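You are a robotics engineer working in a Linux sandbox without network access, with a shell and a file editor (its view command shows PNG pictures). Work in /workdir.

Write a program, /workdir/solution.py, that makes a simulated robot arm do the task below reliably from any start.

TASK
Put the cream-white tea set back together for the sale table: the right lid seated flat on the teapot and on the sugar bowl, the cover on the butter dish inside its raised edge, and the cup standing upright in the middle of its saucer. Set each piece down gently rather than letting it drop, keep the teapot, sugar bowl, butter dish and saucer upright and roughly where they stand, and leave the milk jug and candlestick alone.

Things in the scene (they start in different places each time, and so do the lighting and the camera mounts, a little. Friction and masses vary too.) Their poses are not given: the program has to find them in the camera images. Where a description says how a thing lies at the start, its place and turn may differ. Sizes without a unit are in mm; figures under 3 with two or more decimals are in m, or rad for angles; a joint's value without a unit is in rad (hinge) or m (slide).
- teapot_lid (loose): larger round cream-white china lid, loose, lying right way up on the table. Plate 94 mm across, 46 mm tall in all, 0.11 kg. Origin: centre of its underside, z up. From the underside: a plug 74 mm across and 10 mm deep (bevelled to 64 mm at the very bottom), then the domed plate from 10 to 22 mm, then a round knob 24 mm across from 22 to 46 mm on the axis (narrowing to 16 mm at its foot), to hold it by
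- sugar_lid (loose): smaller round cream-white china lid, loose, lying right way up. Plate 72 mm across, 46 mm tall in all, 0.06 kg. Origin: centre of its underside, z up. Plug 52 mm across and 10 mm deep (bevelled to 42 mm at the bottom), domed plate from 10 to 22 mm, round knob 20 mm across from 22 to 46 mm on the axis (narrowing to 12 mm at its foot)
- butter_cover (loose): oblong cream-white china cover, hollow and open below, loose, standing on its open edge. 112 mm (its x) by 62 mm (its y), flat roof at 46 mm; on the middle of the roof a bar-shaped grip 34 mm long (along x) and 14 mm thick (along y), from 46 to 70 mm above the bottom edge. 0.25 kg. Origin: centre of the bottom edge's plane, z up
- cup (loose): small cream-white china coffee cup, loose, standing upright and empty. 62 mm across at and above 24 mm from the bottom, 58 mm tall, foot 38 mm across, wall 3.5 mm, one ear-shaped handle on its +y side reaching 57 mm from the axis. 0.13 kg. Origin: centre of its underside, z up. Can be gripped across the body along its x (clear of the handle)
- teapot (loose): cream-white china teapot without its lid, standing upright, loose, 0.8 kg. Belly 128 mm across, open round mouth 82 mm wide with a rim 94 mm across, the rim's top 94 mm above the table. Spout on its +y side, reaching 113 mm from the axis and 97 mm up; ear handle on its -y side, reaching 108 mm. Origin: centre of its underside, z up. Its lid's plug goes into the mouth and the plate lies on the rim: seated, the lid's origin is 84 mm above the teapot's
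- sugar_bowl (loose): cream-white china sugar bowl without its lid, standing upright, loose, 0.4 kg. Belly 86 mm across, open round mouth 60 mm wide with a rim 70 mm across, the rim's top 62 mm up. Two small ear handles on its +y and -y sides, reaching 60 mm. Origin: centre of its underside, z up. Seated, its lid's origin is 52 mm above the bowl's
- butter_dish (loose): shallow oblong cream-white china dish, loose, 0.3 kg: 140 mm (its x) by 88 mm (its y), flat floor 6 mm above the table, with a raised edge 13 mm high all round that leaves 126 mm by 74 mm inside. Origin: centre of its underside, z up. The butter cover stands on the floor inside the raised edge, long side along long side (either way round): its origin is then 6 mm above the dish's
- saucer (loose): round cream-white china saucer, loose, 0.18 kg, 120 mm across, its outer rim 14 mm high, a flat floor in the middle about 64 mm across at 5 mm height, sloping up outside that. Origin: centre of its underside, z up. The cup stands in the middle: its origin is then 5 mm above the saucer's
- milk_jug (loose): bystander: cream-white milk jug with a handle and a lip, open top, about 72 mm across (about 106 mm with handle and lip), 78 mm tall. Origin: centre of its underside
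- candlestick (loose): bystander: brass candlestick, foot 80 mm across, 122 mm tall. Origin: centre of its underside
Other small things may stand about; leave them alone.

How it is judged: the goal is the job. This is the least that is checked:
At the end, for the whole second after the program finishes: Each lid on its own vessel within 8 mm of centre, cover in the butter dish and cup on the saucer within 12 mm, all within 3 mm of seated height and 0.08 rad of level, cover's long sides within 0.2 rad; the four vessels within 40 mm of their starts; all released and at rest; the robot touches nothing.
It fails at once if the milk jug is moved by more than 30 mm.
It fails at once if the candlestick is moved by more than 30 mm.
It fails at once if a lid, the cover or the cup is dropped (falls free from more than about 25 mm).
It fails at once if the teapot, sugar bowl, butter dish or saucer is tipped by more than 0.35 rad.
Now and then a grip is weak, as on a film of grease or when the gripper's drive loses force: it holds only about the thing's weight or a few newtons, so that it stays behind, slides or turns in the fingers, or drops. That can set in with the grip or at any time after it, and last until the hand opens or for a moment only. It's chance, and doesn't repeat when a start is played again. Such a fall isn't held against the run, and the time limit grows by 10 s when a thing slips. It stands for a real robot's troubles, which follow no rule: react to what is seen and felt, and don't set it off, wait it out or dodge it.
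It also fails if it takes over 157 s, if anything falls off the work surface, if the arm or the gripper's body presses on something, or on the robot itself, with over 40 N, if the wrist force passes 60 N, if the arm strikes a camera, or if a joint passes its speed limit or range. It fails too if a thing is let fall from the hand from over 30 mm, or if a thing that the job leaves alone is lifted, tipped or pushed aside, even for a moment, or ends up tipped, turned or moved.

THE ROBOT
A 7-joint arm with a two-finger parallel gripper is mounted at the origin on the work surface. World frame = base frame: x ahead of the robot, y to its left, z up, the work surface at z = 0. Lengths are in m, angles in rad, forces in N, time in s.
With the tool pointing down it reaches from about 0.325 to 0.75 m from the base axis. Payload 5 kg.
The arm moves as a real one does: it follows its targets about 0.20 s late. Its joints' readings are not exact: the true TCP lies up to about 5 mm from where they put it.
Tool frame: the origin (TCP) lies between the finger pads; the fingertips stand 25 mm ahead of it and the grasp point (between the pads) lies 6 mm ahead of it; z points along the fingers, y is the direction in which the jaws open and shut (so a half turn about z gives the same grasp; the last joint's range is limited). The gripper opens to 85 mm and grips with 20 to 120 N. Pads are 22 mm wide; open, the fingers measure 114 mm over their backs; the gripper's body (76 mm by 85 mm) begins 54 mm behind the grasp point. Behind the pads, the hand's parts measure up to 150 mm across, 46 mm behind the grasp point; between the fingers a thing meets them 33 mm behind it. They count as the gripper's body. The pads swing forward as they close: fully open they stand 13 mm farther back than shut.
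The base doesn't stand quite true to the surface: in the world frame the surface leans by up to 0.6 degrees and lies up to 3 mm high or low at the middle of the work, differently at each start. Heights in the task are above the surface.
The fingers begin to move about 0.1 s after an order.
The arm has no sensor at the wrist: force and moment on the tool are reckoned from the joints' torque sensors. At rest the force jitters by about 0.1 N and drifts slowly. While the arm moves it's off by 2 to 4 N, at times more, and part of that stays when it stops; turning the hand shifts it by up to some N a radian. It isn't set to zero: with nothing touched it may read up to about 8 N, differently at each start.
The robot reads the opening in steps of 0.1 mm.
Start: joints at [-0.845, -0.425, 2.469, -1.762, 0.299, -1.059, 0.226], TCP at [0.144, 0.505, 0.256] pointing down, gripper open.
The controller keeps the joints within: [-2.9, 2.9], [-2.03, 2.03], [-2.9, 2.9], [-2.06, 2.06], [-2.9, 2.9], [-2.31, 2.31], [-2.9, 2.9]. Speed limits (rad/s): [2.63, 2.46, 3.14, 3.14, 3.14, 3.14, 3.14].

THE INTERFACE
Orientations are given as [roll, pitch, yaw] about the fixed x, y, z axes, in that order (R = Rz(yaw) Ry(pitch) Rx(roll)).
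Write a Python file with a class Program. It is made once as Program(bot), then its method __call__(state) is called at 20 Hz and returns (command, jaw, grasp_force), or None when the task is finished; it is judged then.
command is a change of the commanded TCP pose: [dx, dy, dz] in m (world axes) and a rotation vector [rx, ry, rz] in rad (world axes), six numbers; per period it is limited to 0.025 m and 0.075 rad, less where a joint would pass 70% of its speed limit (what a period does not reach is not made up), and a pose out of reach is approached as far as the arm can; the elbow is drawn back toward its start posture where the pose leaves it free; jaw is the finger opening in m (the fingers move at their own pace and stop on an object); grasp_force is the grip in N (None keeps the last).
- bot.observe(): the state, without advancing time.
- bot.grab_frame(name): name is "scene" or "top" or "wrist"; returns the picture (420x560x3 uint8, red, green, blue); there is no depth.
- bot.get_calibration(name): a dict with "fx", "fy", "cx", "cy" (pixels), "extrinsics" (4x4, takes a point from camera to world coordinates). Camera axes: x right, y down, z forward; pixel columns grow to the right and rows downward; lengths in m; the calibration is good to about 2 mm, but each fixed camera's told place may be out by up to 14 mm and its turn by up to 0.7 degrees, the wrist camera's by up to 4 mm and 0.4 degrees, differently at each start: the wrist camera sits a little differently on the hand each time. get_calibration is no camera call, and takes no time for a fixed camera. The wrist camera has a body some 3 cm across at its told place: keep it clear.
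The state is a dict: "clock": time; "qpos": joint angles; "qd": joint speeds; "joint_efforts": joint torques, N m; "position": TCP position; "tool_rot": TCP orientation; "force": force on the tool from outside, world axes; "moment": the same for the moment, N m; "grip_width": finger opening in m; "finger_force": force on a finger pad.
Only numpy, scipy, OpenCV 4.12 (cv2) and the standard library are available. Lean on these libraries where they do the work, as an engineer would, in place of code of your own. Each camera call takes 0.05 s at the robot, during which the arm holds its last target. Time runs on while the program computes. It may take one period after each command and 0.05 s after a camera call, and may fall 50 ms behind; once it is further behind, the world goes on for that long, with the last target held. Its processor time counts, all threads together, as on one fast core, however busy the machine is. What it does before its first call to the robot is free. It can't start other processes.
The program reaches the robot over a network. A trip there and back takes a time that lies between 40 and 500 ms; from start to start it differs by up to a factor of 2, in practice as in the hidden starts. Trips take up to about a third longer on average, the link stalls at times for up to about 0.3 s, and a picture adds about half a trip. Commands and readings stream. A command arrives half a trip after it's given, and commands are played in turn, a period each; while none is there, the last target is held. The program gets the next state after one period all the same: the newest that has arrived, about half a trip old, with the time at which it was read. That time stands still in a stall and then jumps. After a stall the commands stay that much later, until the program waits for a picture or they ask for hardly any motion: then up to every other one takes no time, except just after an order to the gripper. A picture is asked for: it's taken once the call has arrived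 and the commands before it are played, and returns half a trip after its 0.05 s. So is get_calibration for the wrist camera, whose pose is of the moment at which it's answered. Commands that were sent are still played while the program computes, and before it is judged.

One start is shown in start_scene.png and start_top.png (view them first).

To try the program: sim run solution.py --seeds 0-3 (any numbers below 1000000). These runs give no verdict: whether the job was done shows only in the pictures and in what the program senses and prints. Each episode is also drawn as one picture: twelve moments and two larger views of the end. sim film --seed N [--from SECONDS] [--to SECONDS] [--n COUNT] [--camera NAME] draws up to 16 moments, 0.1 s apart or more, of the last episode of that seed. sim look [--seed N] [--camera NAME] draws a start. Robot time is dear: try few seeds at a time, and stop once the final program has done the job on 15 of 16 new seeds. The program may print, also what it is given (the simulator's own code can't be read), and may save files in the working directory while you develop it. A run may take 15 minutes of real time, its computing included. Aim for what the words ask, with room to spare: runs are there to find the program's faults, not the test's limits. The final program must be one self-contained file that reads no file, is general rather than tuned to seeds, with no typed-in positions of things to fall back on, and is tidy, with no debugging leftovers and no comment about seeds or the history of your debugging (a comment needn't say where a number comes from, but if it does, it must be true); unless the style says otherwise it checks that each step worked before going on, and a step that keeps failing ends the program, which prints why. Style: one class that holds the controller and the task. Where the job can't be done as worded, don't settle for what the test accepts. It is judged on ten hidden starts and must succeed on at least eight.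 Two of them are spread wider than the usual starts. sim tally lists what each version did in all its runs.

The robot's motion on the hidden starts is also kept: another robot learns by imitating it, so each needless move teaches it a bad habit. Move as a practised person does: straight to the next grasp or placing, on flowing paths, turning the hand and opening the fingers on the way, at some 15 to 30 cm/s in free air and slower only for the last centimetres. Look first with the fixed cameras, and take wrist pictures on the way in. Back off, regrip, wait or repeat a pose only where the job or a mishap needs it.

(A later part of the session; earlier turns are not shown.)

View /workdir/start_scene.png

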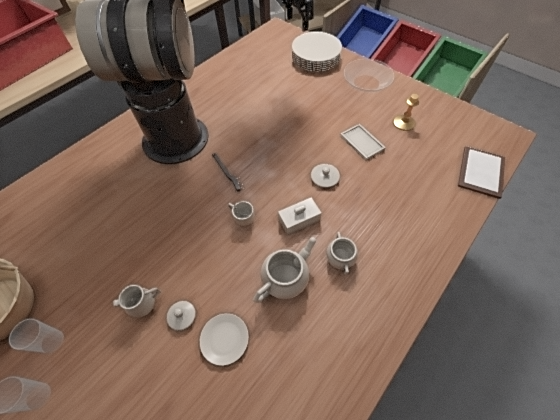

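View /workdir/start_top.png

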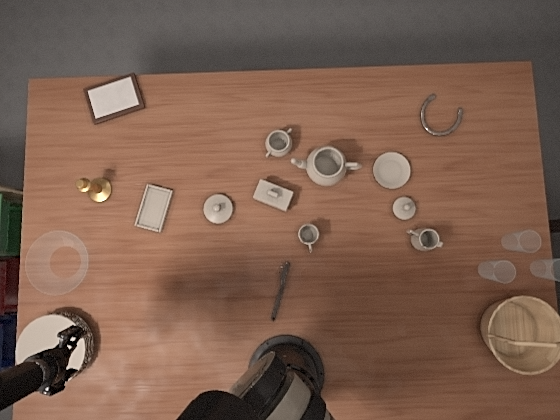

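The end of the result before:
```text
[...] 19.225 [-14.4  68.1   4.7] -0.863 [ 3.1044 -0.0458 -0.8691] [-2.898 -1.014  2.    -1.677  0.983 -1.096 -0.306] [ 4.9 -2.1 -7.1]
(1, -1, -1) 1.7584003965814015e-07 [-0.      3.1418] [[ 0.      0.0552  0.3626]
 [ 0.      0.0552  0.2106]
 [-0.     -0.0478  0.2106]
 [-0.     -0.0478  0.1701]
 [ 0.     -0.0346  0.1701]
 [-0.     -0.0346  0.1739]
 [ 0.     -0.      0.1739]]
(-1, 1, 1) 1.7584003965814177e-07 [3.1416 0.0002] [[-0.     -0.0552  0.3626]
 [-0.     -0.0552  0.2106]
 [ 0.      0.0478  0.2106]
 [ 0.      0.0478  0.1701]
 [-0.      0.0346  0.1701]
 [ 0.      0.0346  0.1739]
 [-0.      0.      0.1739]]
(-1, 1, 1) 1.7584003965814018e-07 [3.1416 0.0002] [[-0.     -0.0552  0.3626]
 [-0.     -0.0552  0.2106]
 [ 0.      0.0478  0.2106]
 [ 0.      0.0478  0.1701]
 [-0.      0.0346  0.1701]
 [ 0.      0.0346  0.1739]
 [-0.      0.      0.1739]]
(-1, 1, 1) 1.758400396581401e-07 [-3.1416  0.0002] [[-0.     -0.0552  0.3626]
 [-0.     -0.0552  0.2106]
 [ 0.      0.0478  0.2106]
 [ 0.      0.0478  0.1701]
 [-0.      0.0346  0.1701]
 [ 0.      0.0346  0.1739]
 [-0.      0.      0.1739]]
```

```bash
cd /workdir; cat > ctl.py <<'E'
import pickle,glob,numpy as np,cv2
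from scipy.spatial.transform import Rotation as R
from scipy.optimize import least_squares
np.set_printoptions(precision=4,suppress=True,linewidth=190)
D=[pickle.load(open(f,'rb')) for f in sorted(glob.glob('data/p1*'))]
AX=np.array([[0,0,1],[0,1,0],[0,0,1],[0,-1,0],[0,0,1],[0,-1,0],[0,0,1.]])
LK=np.array([[0,.1104,.3626],[0,0,.4212],[0,-.0956,0],[0,0,.3402],[0,-.0692,0],[0,0,.3478],[0,0,0]])
LIM=np.array([2.9,2.03,2.9,2.06,2.9,2.31,2.9])
def fk(q):
    r=np.eye(3);p=np.zeros(3);A=[];O=[]
    for i in range(7):
        A.append(r@AX[i]);O.append(p)
        r=r@cv2.Rodrigues(AX[i]*q[i])[0];p=p+r@LK[i]
    A=np.array(A);J=np.vstack([np.cross(A,p-np.array(O)).T,A.T])
    return p,r@np.diag([-1,-1,1.]),J
def sim(d,n,k,lam,w,mode):
    q0=np.array([-0.845,-0.425,2.469,-1.762,0.299,-1.059,0.226]);q=q0.copy()
    pp,yy=d['st']['position'],d['st']['tool_rot'][2];out=[]
    W=np.array([1,1,1,w,w,w])
    for s,p,y in d['log']:
        P,Rm,J=fk(q);Pt=P+p-pp;Rt=cv2.Rodrigues(np.array([0,0,y-yy]))[0]@Rm;pp,yy=p,y
        for it in range(n):
            P,Rm,J=fk(q);J=J*W[:,None];e=np.r_[Pt-P,cv2.Rodrigues(Rt@Rm.T)[0].ravel()]*W
            Ji=J.T@np.linalg.inv(J@J.T+lam**2*np.eye(6))
            dq=Ji@e
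            if mode==0 and it==0: dq+=k*(np.eye(7)-np.linalg.pinv(J)@J)@(q0-q)
            if mode==1: dq+=k/n*(np.eye(7)-np.linalg.pinv(J)@J)@(q0-q)
            q=np.clip(q+dq,-LIM,LIM)
        out.append(q)
    return np.array(out)
def res(*a):
    r=[]
    for d in D:
        Q=sim(d,*a)
        for p in d['pics']:
            if p['tag']=='rest': r.append(Q[p['k']-3]-p['st']['qpos'])
    return np.array(r)
if __name__=='__main__':
  s=D[0]['st'];print(fk(s['qpos'])[0],s['position'])
  from multiprocessing import Pool
  def f(a):
    n,mode=a
    o=least_squares(lambda x:res(n,x[0],x[1],1,mode).ravel(),[0.02,0.02],x_scale=0.01,max_nfev=8,diff_step=1e-3)
    return a,o.x,o.cost,res(n,*o.x,1,mode)
  O=Pool(4).map(f,[(n,m) for n in (2,3,4,6,8,12) for m in (0,1)])
  for o in O:print(o[:3])
  print(min(O,key=lambda o:o[2])[3])
E
time OMP_NUM_THREADS=1 python3 ctl.py
```

```text
[0.1438 0.5045 0.2562] [0.144  0.5046 0.2562]
((2, 0), array([-0.0014,  0.0947]), np.float64(1.4682257924359787))
((2, 1), array([-0.0014,  0.0951]), np.float64(1.4687534955912458))
((3, 0), array([-0.0014,  0.1135]), np.float64(1.366497071091985))
((3, 1), array([-0.0015,  0.1136]), np.float64(1.366283120436401))
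((4, 0), array([-0.0012,  0.1355]), np.float64(1.295416051990564))
((4, 1), array([-0.0012,  0.1355]), np.float64(1.295166214832536))
((6, 0), array([-0.0006,  0.1756]), np.float64(1.1829371507727957))
((6, 1), array([-0.0008,  0.1961]), np.float64(1.1826634765236488))
((8, 0), array([-0.0002,  0.2141]), np.float64(1.0982096167437614))
((8, 1), array([-0.0002,  0.2142]), np.float64(1.0980999112900556))
((12, 0), array([0.0004, 0.2212]), np.float64(1.0066727990921405))
((12, 1), array([0.0002, 0.221 ]), np.float64(1.0077866952369754))
[[ 0.0012  0.015   0.0099 -0.0098 -0.0175  0.0046  0.0192]
 [-0.0086  0.0152  0.0273 -0.0138 -0.0256  0.0069  0.0196]
 [ 0.0093  0.0037 -0.0112 -0.0105  0.0052  0.0018 -0.0059]
 [ 0.0399 -0.0575 -0.1468 -0.0064  0.1402 -0.0321 -0.0905]
 [ 0.0958 -0.1027 -0.2101  0.016   0.1952 -0.037  -0.2262]
 [ 0.0169  0.0012 -0.0378 -0.0249  0.0323  0.0107 -0.0234]
 [-0.0016  0.1728  0.3395  0.0305 -0.3331  0.1     0.1984]
 [ 0.0792  0.0797  0.0724  0.0037 -0.0724  0.0442  0.0819]
 [-0.0016  0.1408  0.2444  0.0795 -0.2259  0.0516  0.1464]
 [ 0.019  -0.0156 -0.0426 -0.0022  0.0387 -0.0043 -0.0333]
 [ 0.021  -0.0068 -0.0353 -0.0036  0.0274  0.0003 -0.0278]
 [ 0.0226 -0.0236 -0.0619 -0.0028  0.0578 -0.0092 -0.0453]
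 [ 0.0129 -0.0867 -0.0956  0.0177  0.1155 -0.0574 -0.1261]
 [ 0.0443 -0.0486 -0.1427 -0.0036  0.1349 -0.0175 -0.0867]
 [ 0.3621 -0.0421 -0.4745  0.0025  0.2327  0.0822 -0.2974]
 [ 0.2662 -0.1089 -0.3462  0.0018  0.205   0.0399 -0.1554]
 [ 0.1324 -0.1115 -0.1881  0.1164  0.0351 -0.0637  0.0568]
 [-0.0016  0.1207  0.274   0.1977 -0.3252  0.0972  0.2608]]

real	1m16.589s
user	4m1.567s
sys	0m0.167s
```

```bash
cd /workdir; cat > ctl2.py <<'E'
from ctl import *
q0=np.array([-0.845,-0.425,2.469,-1.762,0.299,-1.059,0.226])
for d in D:
  L=d['log'];nprev=None
  for i in range(0,len(L)-4,4):
    a,b=L[i][0],L[i+4][0];q=(a['qpos']+b['qpos'])/2;J=fk(q)[2];n=np.linalg.svd(J)[2][-1];n*=np.sign(n[2]);dq=b['qpos']-a['qpos']
    print(a['clock'],'null %.4f'%(n@dq),'pull %.3f'%(n@(q0-q)),'|dq| %.3f'%np.linalg.norm(dq),q.round(2),n.round(2),dq.round(3))
E
python3 ctl2.py
```

```text
0.0 null -0.0000 pull -0.000 |dq| 0.000 [-0.85 -0.42  2.47 -1.76  0.3  -1.06  0.23] [-0.34  0.24  0.66 -0.01 -0.42  0.03  0.47] [ 0.  0. -0.  0.  0. -0. -0.]
0.8417 null -0.0001 pull -0.000 |dq| 0.011 [-0.85 -0.42  2.47 -1.77  0.3  -1.06  0.23] [-0.34  0.24  0.66 -0.01 -0.42  0.03  0.47] [-0.     0.003 -0.003 -0.008 -0.     0.005  0.002]
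1.05 null -0.0003 pull -0.000 |dq| 0.049 [-0.85 -0.41  2.46 -1.79  0.3  -1.04  0.23] [-0.33  0.25  0.66 -0.02 -0.42  0.03  0.47] [-0.005  0.016 -0.017 -0.037 -0.001  0.02   0.008]
1.25 null 0.0011 pull -0.001 |dq| 0.080 [-0.86 -0.39  2.44 -1.84  0.3  -1.02  0.24] [-0.33  0.26  0.65 -0.02 -0.42  0.03  0.48] [-0.016  0.025 -0.028 -0.059 -0.001  0.033  0.01 ]
1.45 null 0.0009 pull -0.005 |dq| 0.090 [-0.88 -0.37  2.41 -1.9   0.3  -0.98  0.25] [-0.31  0.27  0.63 -0.03 -0.42  0.03  0.5 ] [-0.032  0.021 -0.032 -0.064  0.001  0.039  0.005]
1.6417 null -0.0035 pull -0.008 |dq| 0.106 [-0.93 -0.36  2.37 -1.96  0.31 -0.94  0.25] [-0.29  0.29  0.61 -0.04 -0.43  0.04  0.53] [-0.066  0.01  -0.03  -0.06   0.014  0.044 -0.009]
1.85 null -0.0160 pull -0.004 |dq| 0.124 [-1.01 -0.36  2.35 -2.01  0.33 -0.9   0.23] [-0.25  0.3   0.57 -0.06 -0.45  0.05  0.55] [-0.101 -0.014 -0.017 -0.036  0.031  0.038 -0.032]
2.05 null -0.0160 pull 0.009 |dq| 0.155 [-1.13 -0.38  2.35 -2.03  0.36 -0.86  0.19] [-0.23  0.31  0.54 -0.07 -0.47  0.06  0.57] [-0.136 -0.036  0.006 -0.01   0.038  0.03  -0.041]
2.25 null -0.0021 pull 0.018 |dq| 0.165 [-1.28 -0.42  2.36 -2.03  0.4  -0.84  0.15] [-0.21  0.31  0.53 -0.07 -0.49  0.08  0.57] [-0.148 -0.041  0.028  0.012  0.033  0.019 -0.035]
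2.4417 null 0.0001 pull 0.016 |dq| 0.170 [-1.42 -0.47  2.39 -2.01  0.43 -0.83  0.12] [-0.22  0.3   0.53 -0.07 -0.5   0.09  0.57] [-0.15  -0.049  0.032  0.032  0.031  0.009 -0.032]
2.65 null 0.0000 pull 0.012 |dq| 0.127 [-1.55 -0.51  2.42 -1.98  0.46 -0.82  0.09] [-0.22  0.3   0.53 -0.06 -0.51  0.1   0.56] [-0.109 -0.041  0.024  0.034  0.022  0.001 -0.02 ]
2.8417 null -0.0013 pull 0.010 |dq| 0.112 [-1.65 -0.55  2.44 -1.94  0.48 -0.82  0.07] [-0.22  0.29  0.53 -0.06 -0.51  0.11  0.56] [-0.092 -0.039  0.021  0.039  0.02  -0.003 -0.016]
3.25 null -0.0006 pull 0.008 |dq| 0.003 [-1.7  -0.57  2.45 -1.92  0.49 -0.82  0.07] [-0.22  0.29  0.53 -0.06 -0.52  0.12  0.55] [-0.    -0.     0.001  0.002  0.001 -0.001 -0.001]
3.4583 null -0.0001 pull 0.008 |dq| 0.004 [-1.7  -0.57  2.45 -1.92  0.49 -0.82  0.06] [-0.22  0.29  0.53 -0.06 -0.52  0.12  0.55] [-0.003 -0.002  0.     0.001  0.    -0.    -0.   ]
3.8583 null -0.0020 pull 0.006 |dq| 0.032 [-1.71 -0.57  2.46 -1.91  0.48 -0.83  0.05] [-0.23  0.28  0.53 -0.06 -0.52  0.12  0.55] [-0.012 -0.003  0.012  0.017 -0.006 -0.006 -0.02 ]
4.0583 null 0.0029 pull -0.012 |dq| 0.168 [-1.75 -0.59  2.5  -1.86  0.46 -0.85 -0.  ] [-0.24  0.27  0.55 -0.05 -0.52  0.11  0.54] [-0.07  -0.027  0.062  0.086 -0.034 -0.032 -0.095]
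4.2583 null 0.0058 pull -0.054 |dq| 0.281 [-1.84 -0.63  2.57 -1.74  0.42 -0.89 -0.13] [-0.27  0.24  0.58 -0.03 -0.52  0.08  0.51] [-0.112 -0.056  0.091  0.15  -0.052 -0.06  -0.161]
4.4583 null 0.0014 pull -0.102 |dq| 0.293 [-1.95 -0.69  2.66 -1.58  0.37 -0.96 -0.3 ] [-0.29  0.21  0.6  -0.01 -0.53  0.06  0.47] [-0.103 -0.068  0.08   0.165 -0.047 -0.071 -0.173]
4.65 null -0.0133 pull -0.132 |dq| 0.312 [-2.05 -0.77  2.73 -1.41  0.33 -1.03 -0.48] [-0.29  0.18  0.62 -0.   -0.55  0.04  0.43] [-0.09  -0.084  0.064  0.183 -0.039 -0.084 -0.19 ]
5.05 null -0.0051 pull -0.142 |dq| 0.015 [-2.09 -0.81  2.76 -1.31  0.31 -1.08 -0.58] [-0.29  0.17  0.64  0.   -0.56  0.02  0.41] [ 0.002  0.004 -0.001  0.008 -0.    -0.004 -0.012]
5.25 null -0.0178 pull -0.127 |dq| 0.018 [-2.09 -0.81  2.76 -1.31  0.31 -1.08 -0.59] [-0.29  0.17  0.64  0.   -0.56  0.03  0.41] [ 0.004 -0.007 -0.011  0.002  0.009 -0.001 -0.008]
5.6417 null -0.0042 pull -0.109 |dq| 0.014 [-2.09 -0.81  2.75 -1.31  0.32 -1.08 -0.59] [-0.28  0.18  0.63  0.   -0.56  0.03  0.42] [ 0.001  0.    -0.007 -0.004  0.006  0.001  0.009]
5.825 null -0.0077 pull -0.089 |dq| 0.094 [-2.08 -0.81  2.73 -1.33  0.34 -1.07 -0.55] [-0.28  0.18  0.63 -0.   -0.56  0.04  0.42] [ 0.007  0.01  -0.035 -0.04   0.027  0.017  0.069]
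6.0417 null -0.0025 pull -0.055 |dq| 0.144 [-2.07 -0.8   2.68 -1.38  0.37 -1.05 -0.46] [-0.27  0.2   0.62 -0.01 -0.56  0.06  0.43] [ 0.008  0.016 -0.051 -0.058  0.04   0.023  0.111]
6.2333 null 0.0041 pull -0.018 |dq| 0.183 [-2.07 -0.78  2.63 -1.44  0.42 -1.03 -0.33] [-0.26  0.22  0.61 -0.02 -0.55  0.08  0.45] [ 0.006  0.015 -0.064 -0.069  0.05   0.026  0.146]
6.4417 null 0.0114 pull 0.013 |dq| 0.163 [-2.06 -0.77  2.57 -1.51  0.46 -1.   -0.19] [-0.25  0.24  0.59 -0.03 -0.55  0.1   0.46] [ 0.001  0.009 -0.055 -0.056  0.043  0.019  0.134]
6.6417 null 0.0324 pull 0.022 |dq| 0.164 [-2.07 -0.76  2.52 -1.56  0.5  -0.99 -0.05] [-0.23  0.26  0.58 -0.04 -0.55  0.12  0.48] [-0.008  0.009 -0.044 -0.052  0.035  0.017  0.144]
7.0333 null 0.0073 pull 0.015 |dq| 0.013 [-2.07 -0.75  2.5  -1.59  0.52 -0.98  0.03] [-0.22  0.27  0.57 -0.04 -0.55  0.13  0.48] [-0.002  0.001  0.001 -0.003  0.     0.002  0.012]
7.225 null 0.0323 pull -0.011 |dq| 0.032 [-2.08 -0.75  2.51 -1.59  0.51 -0.97  0.04] [-0.23  0.27  0.57 -0.04 -0.55  0.13  0.48] [-0.008  0.009  0.018 -0.002 -0.017  0.004  0.016]
7.6333 null 0.0080 pull -0.038 |dq| 0.011 [-2.08 -0.74  2.52 -1.59  0.5  -0.97  0.05] [-0.23  0.26  0.57 -0.04 -0.55  0.12  0.48] [-0.003 -0.     0.002  0.001 -0.002  0.     0.01 ]
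7.8333 null 0.0171 pull -0.049 |dq| 0.068 [-2.1  -0.75  2.52 -1.58  0.51 -0.98  0.08] [-0.23  0.26  0.57 -0.04 -0.55  0.12  0.48] [-0.027 -0.015 -0.004  0.027  0.008 -0.014  0.051]
8.0333 null 0.0191 pull -0.055 |dq| 0.142 [-2.14 -0.78  2.5  -1.54  0.52 -1.    0.16] [-0.22  0.27  0.58 -0.04 -0.55  0.13  0.47] [-0.057 -0.039 -0.019  0.056  0.024 -0.031  0.102]
8.2333 null 0.0238 pull -0.052 |dq| 0.197 [-2.21 -0.83  2.48 -1.47  0.55 -1.04  0.28] [-0.21  0.27  0.58 -0.04 -0.56  0.14  0.45] [-0.075 -0.054 -0.023  0.082  0.032 -0.044  0.142]
8.4333 null 0.0272 pull -0.045 |dq| 0.214 [-2.28 -0.88  2.46 -1.38  0.58 -1.08  0.43] [-0.19  0.28  0.59 -0.04 -0.57  0.15  0.43] [-0.079 -0.057 -0.019  0.094  0.028 -0.049  0.155]
8.625 null 0.0338 pull -0.040 |dq| 0.218 [-2.36 -0.94  2.45 -1.28  0.6  -1.13  0.59] [-0.17  0.28  0.6  -0.05 -0.59  0.16  0.41] [-0.079 -0.054 -0.011  0.099  0.019 -0.049  0.161]
8.8333 null 0.0540 pull -0.056 |dq| 0.189 [-2.43 -0.98  2.45 -1.19  0.61 -1.18  0.74] [-0.16  0.27  0.61 -0.05 -0.6   0.15  0.38] [-0.068 -0.035  0.01   0.085 -0.001 -0.038  0.145]
9.2167 null 0.0193 pull -0.087 |dq| 0.021 [-2.47 -1.    2.46 -1.15  0.61 -1.2   0.82] [-0.16  0.27  0.62 -0.04 -0.6   0.15  0.37] [-0.     0.006  0.01   0.004 -0.011 -0.001  0.014]
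9.425 null 0.0498 pull -0.141 |dq| 0.050 [-2.47 -0.99  2.48 -1.14  0.59 -1.19  0.84] [-0.17  0.26  0.62 -0.04 -0.6   0.14  0.38] [-0.011  0.013  0.031 -0.    -0.029  0.007  0.019]
9.8583 null 0.0135 pull -0.196 |dq| 0.041 [-2.48 -0.97  2.5  -1.16  0.57 -1.18  0.84] [-0.17  0.26  0.62 -0.04 -0.6   0.13  0.38] [ 0.002  0.01   0.01  -0.028 -0.013  0.016 -0.016]
10.05 null 0.0254 pull -0.261 |dq| 0.203 [-2.46 -0.93  2.51 -1.24  0.54 -1.14  0.78] [-0.19  0.26  0.61 -0.04 -0.59  0.13  0.4 ] [ 0.028  0.074  0.024 -0.14  -0.035  0.07  -0.094]
10.2583 null 0.0199 pull -0.360 |dq| 0.295 [-2.43 -0.84  2.54 -1.41  0.5  -1.05  0.67] [-0.22  0.25  0.59 -0.03 -0.57  0.12  0.44] [ 0.044  0.119  0.026 -0.199 -0.047  0.099 -0.137]
10.45 null 0.0107 pull -0.451 |dq| 0.327 [-2.38 -0.71  2.56 -1.62  0.45 -0.95  0.53] [-0.26  0.25  0.58 -0.03 -0.54  0.1   0.49] [ 0.049  0.138  0.022 -0.22  -0.056  0.108 -0.146]
10.65 null -0.0003 pull -0.514 |dq| 0.278 [-2.33 -0.57  2.58 -1.83  0.4  -0.85  0.4 ] [-0.29  0.23  0.58 -0.03 -0.51  0.07  0.52] [ 0.049  0.126  0.01  -0.188 -0.053  0.087 -0.115]
10.8583 null -0.0528 pull -0.512 |dq| 0.202 [-2.28 -0.47  2.57 -1.98  0.36 -0.78  0.29] [-0.31  0.23  0.57 -0.03 -0.48  0.05  0.54] [ 0.059  0.077 -0.028 -0.13  -0.021  0.057 -0.1  ]
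11.25 null -0.0092 pull -0.476 |dq| 0.012 [-2.25 -0.44  2.55 -2.05  0.35 -0.75  0.23] [-0.3   0.23  0.57 -0.04 -0.48  0.05  0.55] [ 0.001 -0.006 -0.004 -0.005  0.002  0.002 -0.007]
11.4583 null -0.0074 pull -0.464 |dq| 0.010 [-2.25 -0.44  2.55 -2.05  0.35 -0.75  0.23] [-0.3   0.23  0.57 -0.04 -0.48  0.05  0.55] [ 0.004  0.005 -0.005 -0.001  0.004  0.    -0.005]
11.8333 null -0.0068 pull -0.462 |dq| 0.061 [-2.26 -0.44  2.56 -2.04  0.35 -0.76  0.21] [-0.3   0.23  0.57 -0.04 -0.48  0.05  0.55] [-0.028 -0.013  0.016  0.032  0.    -0.013 -0.036]
12.0333 null -0.0038 pull -0.472 |dq| 0.193 [-2.32 -0.48  2.59 -1.97  0.35 -0.78  0.14] [-0.32  0.22  0.58 -0.03 -0.48  0.05  0.53] [-0.101 -0.052  0.05   0.101 -0.009 -0.041 -0.099]
12.225 null -0.0051 pull -0.488 |dq| 0.307 [-2.45 -0.55  2.65 -1.84  0.34 -0.84  0.01] [-0.33  0.2   0.59 -0.01 -0.49  0.04  0.51] [-0.147 -0.089  0.068  0.174 -0.018 -0.074 -0.155]
12.425 null -0.0099 pull -0.493 |dq| 0.381 [-2.6  -0.65  2.71 -1.63  0.32 -0.93 -0.16] [-0.32  0.18  0.61 -0.   -0.51  0.03  0.47] [-0.155 -0.118  0.066  0.238 -0.023 -0.107 -0.185]
12.6417 null -0.0256 pull -0.468 |dq| 0.340 [-2.73 -0.76  2.77 -1.4   0.3  -1.04 -0.33] [-0.3   0.17  0.63  0.01 -0.54  0.02  0.43] [-0.111 -0.114  0.036  0.23  -0.01  -0.108 -0.157]
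12.8417 null -0.0985 pull -0.358 |dq| 0.373 [-2.83 -0.89  2.77 -1.15  0.31 -1.15 -0.49] [-0.26  0.17  0.65  0.   -0.58  0.02  0.38] [-0.081 -0.143 -0.019  0.258  0.031 -0.125 -0.168]
13.2167 null -0.0108 pull -0.265 |dq| 0.024 [-2.87 -0.96  2.76 -1.01  0.33 -1.22 -0.58] [-0.23  0.17  0.66  0.   -0.6   0.02  0.35] [-0.     0.002 -0.005  0.016  0.006 -0.009 -0.013]
13.4083 null -0.0134 pull -0.248 |dq| 0.014 [-2.87 -0.96  2.76 -1.    0.34 -1.23 -0.59] [-0.23  0.17  0.66 -0.   -0.6   0.02  0.35] [ 0.003 -0.004 -0.009  0.004  0.007 -0.002 -0.006]
13.8167 null -0.0041 pull -0.233 |dq| 0.006 [-2.87 -0.97  2.75 -1.    0.34 -1.23 -0.59] [-0.23  0.17  0.66 -0.   -0.6   0.03  0.35] [ 0.    -0.001 -0.004 -0.     0.004 -0.     0.003]
14.0083 null -0.0261 pull -0.202 |dq| 0.059 [-2.87 -0.97  2.73 -1.01  0.36 -1.23 -0.57] [-0.22  0.18  0.66 -0.   -0.6   0.03  0.35] [-0.002 -0.    -0.033 -0.018  0.029  0.007  0.034]
14.2083 null -0.0732 pull -0.102 |dq| 0.136 [-2.87 -0.97  2.67 -1.04  0.41 -1.22 -0.52] [-0.21  0.2   0.65 -0.01 -0.6   0.06  0.36] [-0.011 -0.006 -0.083 -0.031  0.076  0.008  0.068]
14.4167 null -0.1687 pull 0.126 |dq| 0.223 [-2.88 -0.99  2.56 -1.06  0.52 -1.22 -0.46] [-0.18  0.23  0.64 -0.03 -0.61  0.1   0.36] [-0.01  -0.039 -0.15  -0.021  0.145 -0.012  0.062]
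14.6167 null -0.4027 pull 0.612 |dq| 0.433 [-2.89 -1.07  2.34 -1.07  0.73 -1.27 -0.42] [-0.11  0.29  0.62 -0.06 -0.61  0.19  0.33] [-0.008 -0.122 -0.292  0.002  0.284 -0.084  0.003]
14.8167 null -0.1986 pull 1.093 |dq| 0.246 [-2.9  -1.18  2.11 -1.1   0.95 -1.32 -0.4 ] [-0.03  0.33  0.6  -0.08 -0.6   0.27  0.29] [-0.002 -0.094 -0.158 -0.053  0.142 -0.027  0.056]
15.0167 null 0.0171 pull 1.251 |dq| 0.151 [-2.9  -1.21  2.01 -1.16  1.03 -1.32 -0.31] [-0.    0.35  0.58 -0.08 -0.59  0.32  0.28] [-0.     0.026 -0.034 -0.081  0.03   0.025  0.113]
15.4083 null 0.0107 pull 1.247 |dq| 0.015 [-2.9  -1.2   2.   -1.21  1.05 -1.31 -0.25] [-0.    0.36  0.58 -0.08 -0.59  0.33  0.28] [ 0.    -0.     0.004 -0.005 -0.005  0.006  0.011]
15.6083 null 0.0107 pull 1.233 |dq| 0.011 [-2.9  -1.2   2.   -1.21  1.04 -1.3  -0.24] [-0.    0.36  0.58 -0.08 -0.59  0.33  0.28] [-0.     0.006  0.005 -0.002 -0.005  0.003  0.004]
16.0083 null 0.0021 pull 1.225 |dq| 0.011 [-2.9  -1.2   2.01 -1.22  1.04 -1.3  -0.24] [-0.    0.36  0.57 -0.08 -0.58  0.33  0.29] [ 0.001  0.    -0.001 -0.009  0.001  0.002  0.006]
16.2083 null 0.0127 pull 1.224 |dq| 0.090 [-2.89 -1.19  2.   -1.26  1.04 -1.29 -0.21] [-0.    0.37  0.57 -0.08 -0.58  0.34  0.29] [ 0.022  0.01  -0.016 -0.07   0.009  0.015  0.045]
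16.4 null 0.0639 pull 1.196 |dq| 0.189 [-2.85 -1.17  1.98 -1.36  1.05 -1.27 -0.14] [ 0.    0.39  0.55 -0.08 -0.56  0.36  0.31] [ 0.051  0.038 -0.014 -0.138  0.002  0.039  0.105]
16.6083 null 0.0766 pull 1.134 |dq| 0.199 [-2.8  -1.13  1.97 -1.5   1.05 -1.23 -0.02] [ 0.01  0.42  0.52 -0.08 -0.53  0.38  0.34] [ 0.047  0.041 -0.015 -0.137  0.002  0.041  0.123]
16.8083 null 0.0844 pull 1.063 |dq| 0.206 [-2.75 -1.09  1.95 -1.64  1.05 -1.18  0.11] [ 0.02  0.44  0.49 -0.08 -0.51  0.4   0.37] [ 0.045  0.04  -0.019 -0.138  0.003  0.041  0.133]
17.0083 null 0.1147 pull 0.970 |dq| 0.215 [-2.71 -1.04  1.94 -1.77  1.05 -1.14  0.25] [ 0.03  0.46  0.46 -0.08 -0.49  0.42  0.4 ] [ 0.041  0.053 -0.01  -0.131 -0.006  0.05   0.148]
17.4333 null 0.0209 pull 0.900 |dq| 0.023 [-2.69 -1.01  1.94 -1.84  1.04 -1.11  0.33] [ 0.04  0.47  0.44 -0.08 -0.48  0.42  0.42] [ 0.002  0.004  0.009 -0.006 -0.01   0.01   0.014]
17.6333 null 0.0557 pull 0.850 |dq| 0.056 [-2.69 -0.99  1.95 -1.84  1.03 -1.09  0.35] [ 0.03  0.46  0.44 -0.08 -0.48  0.41  0.43] [ 0.003  0.032  0.023 -0.005 -0.025  0.021  0.023]
18.025 null 0.0152 pull 0.799 |dq| 0.039 [-2.69 -0.98  1.97 -1.84  1.   -1.08  0.35] [ 0.02  0.46  0.44 -0.08 -0.49  0.4   0.44] [-0.01   0.006  0.018  0.008 -0.02   0.012 -0.021]
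18.225 null 0.0273 pull 0.746 |dq| 0.179 [-2.74 -0.96  2.01 -1.81  0.96 -1.06  0.28] [ 0.    0.44  0.45 -0.08 -0.5   0.37  0.45] [-0.077  0.033  0.067  0.052 -0.061  0.025 -0.116]
18.425 null -0.1320 pull 0.769 |dq| 0.276 [-2.83 -0.95  2.05 -1.75  0.94 -1.06  0.1 ] [-0.02  0.43  0.47 -0.08 -0.52  0.36  0.44] [-0.105 -0.015  0.007  0.081  0.012 -0.032 -0.239]
18.625 null -0.1961 pull 0.949 |dq| 0.292 [-2.89 -0.99  2.03 -1.69  0.96 -1.09 -0.16] [-0.01  0.43  0.48 -0.08 -0.52  0.36  0.42] [-0.019 -0.064 -0.052  0.028  0.036 -0.018 -0.275]
19.025 null -0.0049 pull 1.069 |dq| 0.014 [-2.9  -1.02  2.   -1.68  0.98 -1.1  -0.3 ] [-0.    0.43  0.48 -0.08 -0.52  0.37  0.41] [ 0.     0.005 -0.002  0.001  0.001  0.    -0.013]
0.0 null 0.0000 pull -0.000 |dq| 0.000 [-0.85 -0.42  2.47 -1.76  0.3  -1.06  0.23] [-0.34  0.24  0.66 -0.01 -0.42  0.03  0.47] [-0. -0.  0.  0. -0.  0.  0.]
0.95 null 0.0002 pull -0.001 |dq| 0.005 [-0.85 -0.42  2.47 -1.76  0.3  -1.06  0.23] [-0.34  0.24  0.66 -0.01 -0.42  0.03  0.47] [-0.003 -0.    -0.    -0.002  0.     0.003 -0.001]
1.1667 null -0.0001 pull -0.001 |dq| 0.037 [-0.86 -0.43  2.47 -1.77  0.3  -1.05  0.22] [-0.33  0.25  0.66 -0.01 -0.42  0.03  0.47] [-0.028 -0.    -0.006 -0.015  0.006  0.014 -0.007]
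1.3667 null 0.0013 pull -0.001 |dq| 0.067 [-0.91 -0.43  2.46 -1.79  0.31 -1.03  0.21] [-0.32  0.25  0.65 -0.02 -0.43  0.04  0.48] [-0.056 -0.007 -0.006 -0.019  0.012  0.022 -0.015]
1.5583 null 0.0017 pull -0.002 |dq| 0.090 [-0.97 -0.44  2.46 -1.81  0.33 -1.01  0.19] [-0.31  0.26  0.64 -0.02 -0.44  0.04  0.49] [-0.08  -0.017 -0.002 -0.013  0.018  0.023 -0.022]
1.7583 null 0.0015 pull -0.001 |dq| 0.127 [-1.07 -0.47  2.46 -1.81  0.35 -0.99  0.17] [-0.3   0.26  0.62 -0.03 -0.45  0.05  0.5 ] [-0.113 -0.033  0.005  0.001  0.027  0.023 -0.032]
1.9667 null 0.0046 pull 0.001 |dq| 0.158 [-1.2  -0.51  2.47 -1.8   0.38 -0.97  0.13] [-0.28  0.27  0.6  -0.03 -0.47  0.07  0.5 ] [-0.139 -0.05   0.016  0.026  0.03   0.015 -0.033]
2.1667 null 0.0070 pull 0.001 |dq| 0.169 [-1.34 -0.56  2.49 -1.76  0.41 -0.96  0.1 ] [-0.27  0.27  0.59 -0.04 -0.49  0.08  0.5 ] [-0.144 -0.059  0.021  0.048  0.029  0.004 -0.026]
2.3667 null 0.0084 pull -0.002 |dq| 0.150 [-1.47 -0.62  2.51 -1.71  0.43 -0.96  0.08] [-0.26  0.26  0.59 -0.04 -0.51  0.09  0.5 ] [-0.123 -0.056  0.02   0.057  0.021 -0.004 -0.014]
2.55 null 0.0110 pull -0.007 |dq| 0.148 [-1.59 -0.68  2.53 -1.65  0.45 -0.97  0.07] [-0.25  0.26  0.58 -0.03 -0.53  0.1   0.49] [-0.115 -0.057  0.019  0.067  0.017 -0.012 -0.005]
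2.7583 null 0.0236 pull -0.023 |dq| 0.145 [-1.7  -0.73  2.55 -1.57  0.46 -0.98  0.08] [-0.25  0.25  0.58 -0.03 -0.54  0.1   0.48] [-0.105 -0.053  0.026  0.078  0.008 -0.019  0.009]
3.2417 null 0.0046 pull -0.038 |dq| 0.005 [-1.75 -0.76  2.56 -1.53  0.47 -0.99  0.08] [-0.25  0.25  0.59 -0.03 -0.55  0.1   0.47] [-0.001  0.001  0.003  0.002 -0.002 -0.     0.003]
3.4417 null 0.0190 pull -0.054 |dq| 0.019 [-1.76 -0.75  2.57 -1.53  0.46 -0.99  0.09] [-0.25  0.24  0.59 -0.03 -0.55  0.1   0.47] [-0.008  0.003  0.011  0.    -0.01   0.001  0.008]
3.8667 null 0.0022 pull -0.069 |dq| 0.027 [-1.76 -0.75  2.58 -1.54  0.45 -0.99  0.08] [-0.25  0.24  0.59 -0.03 -0.55  0.1   0.47] [-0.003  0.005  0.007 -0.01  -0.009  0.008 -0.02 ]
4.0833 null 0.0056 pull -0.087 |dq| 0.162 [-1.77 -0.72  2.6  -1.58  0.43 -0.96  0.01] [-0.27  0.23  0.59 -0.03 -0.54  0.09  0.48] [-0.022  0.048  0.033 -0.07  -0.039  0.037 -0.12 ]
4.2833 null 0.0006 pull -0.121 |dq| 0.256 [-1.81 -0.66  2.64 -1.66  0.38 -0.92 -0.15] [-0.3   0.22  0.59 -0.02 -0.52  0.06  0.49] [-0.044  0.082  0.049 -0.103 -0.058  0.052 -0.195]
4.4833 null -0.0149 pull -0.160 |dq| 0.334 [-1.86 -0.57  2.69 -1.78  0.31 -0.86 -0.38] [-0.34  0.19  0.61 -0.   -0.49  0.03  0.49] [-0.072  0.097  0.059 -0.122 -0.07   0.058 -0.266]
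4.925 null -0.0061 pull -0.176 |dq| 0.014 [-1.9  -0.52  2.72 -1.84  0.28 -0.83 -0.51] [-0.36  0.17  0.61  0.   -0.47  0.01  0.49] [ 0.001 -0.006  0.001 -0.004 -0.001  0.002 -0.012]
5.125 null -0.0133 pull -0.162 |dq| 0.014 [-1.9  -0.53  2.72 -1.84  0.28 -0.83 -0.52] [-0.36  0.17  0.61  0.   -0.48  0.01  0.49] [ 0.005  0.001 -0.008 -0.001  0.006  0.    -0.008]
5.5833 null -0.0032 pull -0.150 |dq| 0.007 [-1.9  -0.53  2.71 -1.84  0.29 -0.83 -0.53] [-0.36  0.17  0.61  0.   -0.48  0.02  0.49] [-0.001 -0.001 -0.004  0.002  0.005 -0.     0.003]
5.7833 null -0.0099 pull -0.133 |dq| 0.066 [-1.91 -0.54  2.7  -1.83  0.3  -0.84 -0.51] [-0.35  0.18  0.61 -0.   -0.48  0.02  0.49] [-0.021 -0.024 -0.025  0.031  0.026 -0.015  0.031]
5.9833 null -0.0090 pull -0.095 |dq| 0.131 [-1.94 -0.58  2.67 -1.78  0.33 -0.86 -0.46] [-0.33  0.2   0.6  -0.01 -0.5   0.04  0.5 ] [-0.049 -0.052 -0.04   0.059  0.043 -0.029  0.065]
6.175 null -0.0028 pull -0.052 |dq| 0.195 [-2.   -0.64  2.62 -1.71  0.38 -0.9  -0.38] [-0.29  0.22  0.59 -0.02 -0.52  0.07  0.49] [-0.072 -0.072 -0.047  0.092  0.056 -0.048  0.108]
6.3833 null 0.0051 pull -0.016 |dq| 0.212 [-2.08 -0.71  2.58 -1.61  0.44 -0.95 -0.26] [-0.26  0.24  0.58 -0.03 -0.54  0.09  0.48] [-0.077 -0.074 -0.039  0.103  0.05  -0.054  0.126]
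6.5833 null 0.0119 pull 0.006 |dq| 0.192 [-2.15 -0.78  2.55 -1.51  0.48 -1.   -0.14] [-0.24  0.25  0.59 -0.03 -0.55  0.11  0.47] [-0.068 -0.064 -0.026  0.095  0.037 -0.05   0.121]
6.7833 null 0.0314 pull 0.005 |dq| 0.176 [-2.21 -0.84  2.53 -1.42  0.51 -1.05 -0.01] [-0.22  0.26  0.59 -0.04 -0.57  0.12  0.45] [-0.061 -0.045 -0.009  0.088  0.019 -0.044  0.122]
7.2333 null 0.0110 pull -0.011 |dq| 0.012 [-2.25 -0.86  2.53 -1.37  0.52 -1.07  0.05] [-0.21  0.26  0.6  -0.03 -0.57  0.12  0.43] [-0.     0.005  0.006  0.002 -0.004 -0.     0.008]
7.425 null 0.0295 pull -0.040 |dq| 0.030 [-2.25 -0.85  2.54 -1.37  0.51 -1.07  0.06] [-0.22  0.25  0.6  -0.03 -0.57  0.12  0.43] [-0.009  0.006  0.017  0.    -0.017  0.003  0.013]
7.8583 null 0.0134 pull -0.069 |dq| 0.040 [-2.25 -0.84  2.55 -1.38  0.5  -1.06  0.08] [-0.22  0.25  0.6  -0.03 -0.57  0.11  0.44] [ 0.005  0.008 -0.002 -0.026 -0.     0.013  0.026]
8.075 null 0.0167 pull -0.077 |dq| 0.148 [-2.23 -0.82  2.53 -1.45  0.51 -1.04  0.14] [-0.22  0.26  0.59 -0.04 -0.56  0.12  0.45] [ 0.037  0.037 -0.033 -0.096  0.02   0.04   0.083]
8.275 null 0.0216 pull -0.076 |dq| 0.229 [-2.18 -0.77  2.48 -1.57  0.54 -0.99  0.24] [-0.21  0.28  0.57 -0.04 -0.55  0.14  0.48] [ 0.064  0.055 -0.061 -0.144  0.037  0.057  0.128]
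8.475 null 0.0239 pull -0.067 |dq| 0.245 [-2.11 -0.72  2.42 -1.71  0.58 -0.93  0.37] [-0.19  0.3   0.54 -0.06 -0.54  0.16  0.51] [ 0.073  0.052 -0.076 -0.15   0.045  0.055  0.137]
8.6667 null 0.0096 pull -0.023 |dq| 0.360 [-2.02 -0.67  2.3  -1.89  0.65 -0.87  0.53] [-0.13  0.35  0.48 -0.08 -0.53  0.2   0.55] [ 0.12   0.051 -0.15  -0.21   0.093  0.063  0.183]
9.125 null -0.0014 pull 0.007 |dq| 0.017 [-1.96 -0.65  2.22 -2.    0.7  -0.84  0.63] [-0.08  0.38  0.43 -0.09 -0.53  0.23  0.57] [ 0.003 -0.002 -0.007 -0.01   0.007  0.003  0.009]
9.325 null -0.0010 pull 0.011 |dq| 0.005 [-1.95 -0.65  2.22 -2.01  0.7  -0.84  0.63] [-0.08  0.38  0.43 -0.09 -0.52  0.23  0.57] [ 0.002  0.    -0.003 -0.002  0.002  0.     0.002]
9.7667 null 0.0000 pull 0.012 |dq| 0.001 [-1.95 -0.65  2.22 -2.01  0.7  -0.84  0.64] [-0.07  0.38  0.43 -0.09 -0.52  0.23  0.57] [ 0.     0.001 -0.    -0.     0.     0.    -0.   ]
9.975 null -0.0009 pull 0.007 |dq| 0.056 [-1.97 -0.65  2.23 -1.99  0.69 -0.84  0.62] [-0.08  0.38  0.44 -0.09 -0.53  0.23  0.57] [-0.031 -0.004  0.021  0.029 -0.013 -0.008 -0.025]
10.1667 null 0.0025 pull -0.015 |dq| 0.191 [-2.04 -0.66  2.27 -1.93  0.67 -0.86  0.57] [-0.11  0.36  0.46 -0.08 -0.53  0.21  0.56] [-0.118 -0.024  0.068  0.098 -0.04  -0.03  -0.073]
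10.375 null 0.0173 pull -0.068 |dq| 0.272 [-2.18 -0.69  2.35 -1.81  0.62 -0.9   0.49] [-0.16  0.33  0.51 -0.07 -0.54  0.19  0.53] [-0.159 -0.043  0.092  0.151 -0.057 -0.051 -0.098]
10.5667 null 0.0261 pull -0.140 |dq| 0.322 [-2.35 -0.75  2.45 -1.63  0.56 -0.96  0.38] [-0.2   0.29  0.55 -0.05 -0.55  0.15  0.49] [-0.173 -0.066  0.096  0.196 -0.06  -0.074 -0.112]
10.7667 null 0.0211 pull -0.203 |dq| 0.304 [-2.5  -0.82  2.53 -1.43  0.51 -1.04  0.28] [-0.22  0.26  0.59 -0.03 -0.56  0.12  0.45] [-0.142 -0.077  0.075  0.202 -0.048 -0.084 -0.101]
10.9667 null 0.0177 pull -0.236 |dq| 0.294 [-2.63 -0.9   2.6  -1.23  0.46 -1.13  0.18] [-0.22  0.23  0.62 -0.02 -0.58  0.09  0.4 ] [-0.119 -0.084  0.06   0.208 -0.04  -0.092 -0.091]
11.425 null 0.0026 pull -0.249 |dq| 0.008 [-2.69 -0.94  2.63 -1.12  0.44 -1.18  0.14] [-0.21  0.21  0.64 -0.02 -0.6   0.08  0.38] [ 0.001  0.004  0.002  0.005 -0.002 -0.003 -0.002]
11.625 null 0.0052 pull -0.256 |dq| 0.007 [-2.69 -0.94  2.64 -1.12  0.44 -1.18  0.13] [-0.22  0.21  0.64 -0.02 -0.6   0.07  0.38] [-0.003 -0.003  0.004  0.001 -0.004 -0.     0.001]
12.0917 null 0.0013 pull -0.265 |dq| 0.041 [-2.69 -0.94  2.64 -1.13  0.43 -1.17  0.13] [-0.22  0.21  0.64 -0.02 -0.59  0.07  0.38] [ 0.005  0.011  0.003 -0.031 -0.005  0.016 -0.017]
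12.2917 null 0.0035 pull -0.293 |dq| 0.172 [-2.68 -0.9   2.64 -1.21  0.42 -1.13  0.09] [-0.23  0.21  0.63 -0.02 -0.58  0.07  0.4 ] [ 0.032  0.065  0.009 -0.126 -0.019  0.061 -0.065]
12.4917 null 0.0022 pull -0.345 |dq| 0.269 [-2.63 -0.81  2.66 -1.37  0.4  -1.06  0.  ] [-0.26  0.21  0.62 -0.01 -0.56  0.07  0.43] [ 0.052  0.109  0.014 -0.195 -0.032  0.094 -0.098]
12.6917 null -0.0036 pull -0.401 |dq| 0.313 [-2.57 -0.69  2.67 -1.58  0.36 -0.96 -0.1 ] [-0.3   0.2   0.6  -0.01 -0.53  0.05  0.47] [ 0.067  0.134  0.013 -0.226 -0.042  0.107 -0.104]
12.8917 null -0.0096 pull -0.452 |dq| 0.307 [-2.5  -0.55  2.68 -1.81  0.32 -0.85 -0.19] [-0.34  0.19  0.6  -0.01 -0.49  0.03  0.5 ] [ 0.081  0.141  0.004 -0.222 -0.049  0.098 -0.082]
13.0917 null 0.1807 pull -0.667 |dq| 0.257 [-2.48 -0.42  2.75 -1.98  0.23 -0.79 -0.22] [-0.41  0.14  0.64  0.02 -0.42 -0.01  0.47] [-0.036  0.123  0.148 -0.118 -0.111  0.031  0.021]
13.2917 null 0.0622 pull -0.932 |dq| 0.133 [-2.52 -0.34  2.86 -2.05  0.16 -0.79 -0.25] [-0.49  0.08  0.68  0.06 -0.34 -0.05  0.4 ] [-0.056  0.037  0.069 -0.025 -0.039 -0.034 -0.071]
13.7333 null 0.0001 pull -1.010 |dq| 0.006 [-2.55 -0.32  2.9  -2.06  0.14 -0.81 -0.28] [-0.52  0.06  0.69  0.08 -0.31 -0.06  0.37] [-0.001  0.004  0.001 -0.001 -0.    -0.002 -0.004]
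13.925 null 0.0021 pull -1.016 |dq| 0.005 [-2.55 -0.32  2.9  -2.06  0.14 -0.81 -0.29] [-0.52  0.05  0.7   0.08 -0.31 -0.06  0.37] [-0.003  0.004  0.001 -0.    -0.    -0.    -0.001]
14.3667 null 0.0015 pull -1.019 |dq| 0.008 [-2.55 -0.32  2.9  -2.06  0.14 -0.81 -0.28] [-0.52  0.05  0.7   0.08 -0.31 -0.05  0.37] [-0.002 -0.002 -0.002  0.004  0.002 -0.002  0.005]
14.575 null -0.0010 pull -0.997 |dq| 0.077 [-2.56 -0.33  2.88 -2.04  0.15 -0.82 -0.26] [-0.51  0.06  0.69  0.07 -0.32 -0.05  0.38] [-0.017 -0.031 -0.026  0.044  0.024 -0.013  0.037]
14.7667 null -0.0006 pull -0.926 |dq| 0.166 [-2.59 -0.39  2.85 -1.97  0.19 -0.84 -0.2 ] [-0.47  0.09  0.68  0.06 -0.37 -0.04  0.41] [-0.037 -0.074 -0.05   0.09   0.049 -0.03   0.083]
14.975 null -0.0065 pull -0.825 |dq| 0.192 [-2.63 -0.46  2.79 -1.87  0.24 -0.87 -0.11] [-0.42  0.13  0.65  0.03 -0.42 -0.01  0.45] [-0.038 -0.081 -0.055  0.103  0.059 -0.038  0.101]
15.175 null -0.0147 pull -0.717 |dq| 0.206 [-2.67 -0.55  2.74 -1.77  0.31 -0.91 -0.  ] [-0.37  0.17  0.63  0.01 -0.46  0.02  0.47] [-0.035 -0.084 -0.058  0.109  0.065 -0.044  0.112]
15.3833 null -0.0114 pull -0.619 |dq| 0.184 [-2.7  -0.62  2.68 -1.66  0.37 -0.96  0.11] [-0.33  0.2   0.62 -0.   -0.49  0.05  0.47] [-0.03  -0.067 -0.047  0.097  0.057 -0.043  0.109]
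15.8583 null -0.0011 pull -0.576 |dq| 0.004 [-2.71 -0.65  2.66 -1.62  0.4  -0.98  0.16] [-0.31  0.21  0.62 -0.01 -0.51  0.06  0.47] [-0.     0.001 -0.002  0.002  0.002 -0.001  0.002]
16.0667 null -0.0044 pull -0.570 |dq| 0.006 [-2.71 -0.66  2.66 -1.61  0.4  -0.98  0.16] [-0.31  0.21  0.62 -0.01 -0.51  0.07  0.47] [ 0.001 -0.005 -0.002  0.001  0.002 -0.    -0.001]
16.525 null -0.0006 pull -0.562 |dq| 0.022 [-2.71 -0.66  2.65 -1.61  0.4  -0.98  0.17] [-0.31  0.21  0.62 -0.01 -0.51  0.07  0.47] [-0.002 -0.005 -0.005  0.011  0.007 -0.005  0.015]
16.725 null -0.0004 pull -0.538 |dq| 0.111 [-2.73 -0.68  2.64 -1.58  0.42 -1.    0.21] [-0.3   0.22  0.62 -0.01 -0.52  0.08  0.46] [-0.023 -0.038 -0.025  0.053  0.03  -0.024  0.074]
16.925 null -0.0030 pull -0.481 |dq| 0.195 [-2.76 -0.73  2.61 -1.5   0.46 -1.03  0.32] [-0.27  0.23  0.61 -0.02 -0.53  0.1   0.45] [-0.04  -0.068 -0.042  0.092  0.05  -0.043  0.131]
17.125 null -0.0152 pull -0.393 |dq| 0.227 [-2.8  -0.81  2.56 -1.4   0.52 -1.08  0.46] [-0.24  0.25  0.61 -0.03 -0.55  0.12  0.44] [-0.043 -0.078 -0.051  0.107  0.06  -0.052  0.153]
17.3167 null -0.1231 pull -0.178 |dq| 0.402 [-2.85 -0.92  2.47 -1.26  0.62 -1.16  0.65] [-0.18  0.27  0.61 -0.04 -0.58  0.16  0.4 ] [-0.06  -0.151 -0.132  0.184  0.141 -0.102  0.231]
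17.7667 null -0.0097 pull 0.007 |dq| 0.024 [-2.88 -1.    2.4  -1.16  0.69 -1.21  0.77] [-0.14  0.28  0.61 -0.05 -0.6   0.18  0.36] [-0.001 -0.    -0.009  0.011  0.013 -0.008  0.014]
17.975 null -0.0033 pull 0.021 |dq| 0.006 [-2.88 -1.    2.39 -1.15  0.7  -1.22  0.78] [-0.14  0.28  0.61 -0.05 -0.6   0.19  0.36] [-0.001 -0.003 -0.003  0.002  0.002 -0.001  0.002]
18.4167 null -0.0020 pull 0.027 |dq| 0.002 [-2.88 -1.    2.39 -1.15  0.7  -1.22  0.78] [-0.14  0.28  0.61 -0.05 -0.6   0.19  0.36] [-0.    -0.    -0.001  0.     0.001 -0.    -0.002]
18.625 null -0.0809 pull 0.090 |dq| 0.094 [-2.88 -1.01  2.37 -1.16  0.73 -1.22  0.75] [-0.13  0.29  0.61 -0.05 -0.6   0.19  0.36] [-0.004 -0.012 -0.04  -0.003  0.044 -0.013 -0.07 ]
18.825 null -0.3896 pull 0.464 |dq| 0.408 [-2.89 -1.06  2.24 -1.16  0.85 -1.27  0.59] [-0.09  0.32  0.6  -0.06 -0.59  0.25  0.33] [-0.01  -0.099 -0.223 -0.007  0.213 -0.087 -0.232]
19.025 null -0.2205 pull 0.935 |dq| 0.298 [-2.9  -1.15  2.07 -1.2   1.01 -1.32  0.36] [-0.03  0.36  0.58 -0.07 -0.58  0.31  0.3 ] [-0.002 -0.075 -0.12  -0.081  0.098 -0.016 -0.23 ]
19.2167 null -0.0417 pull 1.119 |dq| 0.256 [-2.9  -1.16  2.   -1.3   1.06 -1.31  0.14] [-0.    0.38  0.56 -0.07 -0.56  0.35  0.3 ] [ 0.     0.043 -0.024 -0.117  0.009  0.046 -0.217]
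19.425 null -0.0016 pull 1.147 |dq| 0.320 [-2.9  -1.11  1.98 -1.44  1.05 -1.24 -0.1 ] [-0.    0.4   0.53 -0.07 -0.55  0.37  0.33] [-0.     0.066 -0.003 -0.151 -0.026  0.087 -0.258]
19.8667 null 0.0034 pull 1.151 |dq| 0.019 [-2.9  -1.08  1.98 -1.52  1.04 -1.2  -0.23] [ 0.    0.42  0.51 -0.08 -0.54  0.38  0.35] [ 0.     0.002  0.003 -0.009 -0.005  0.008 -0.014]
```

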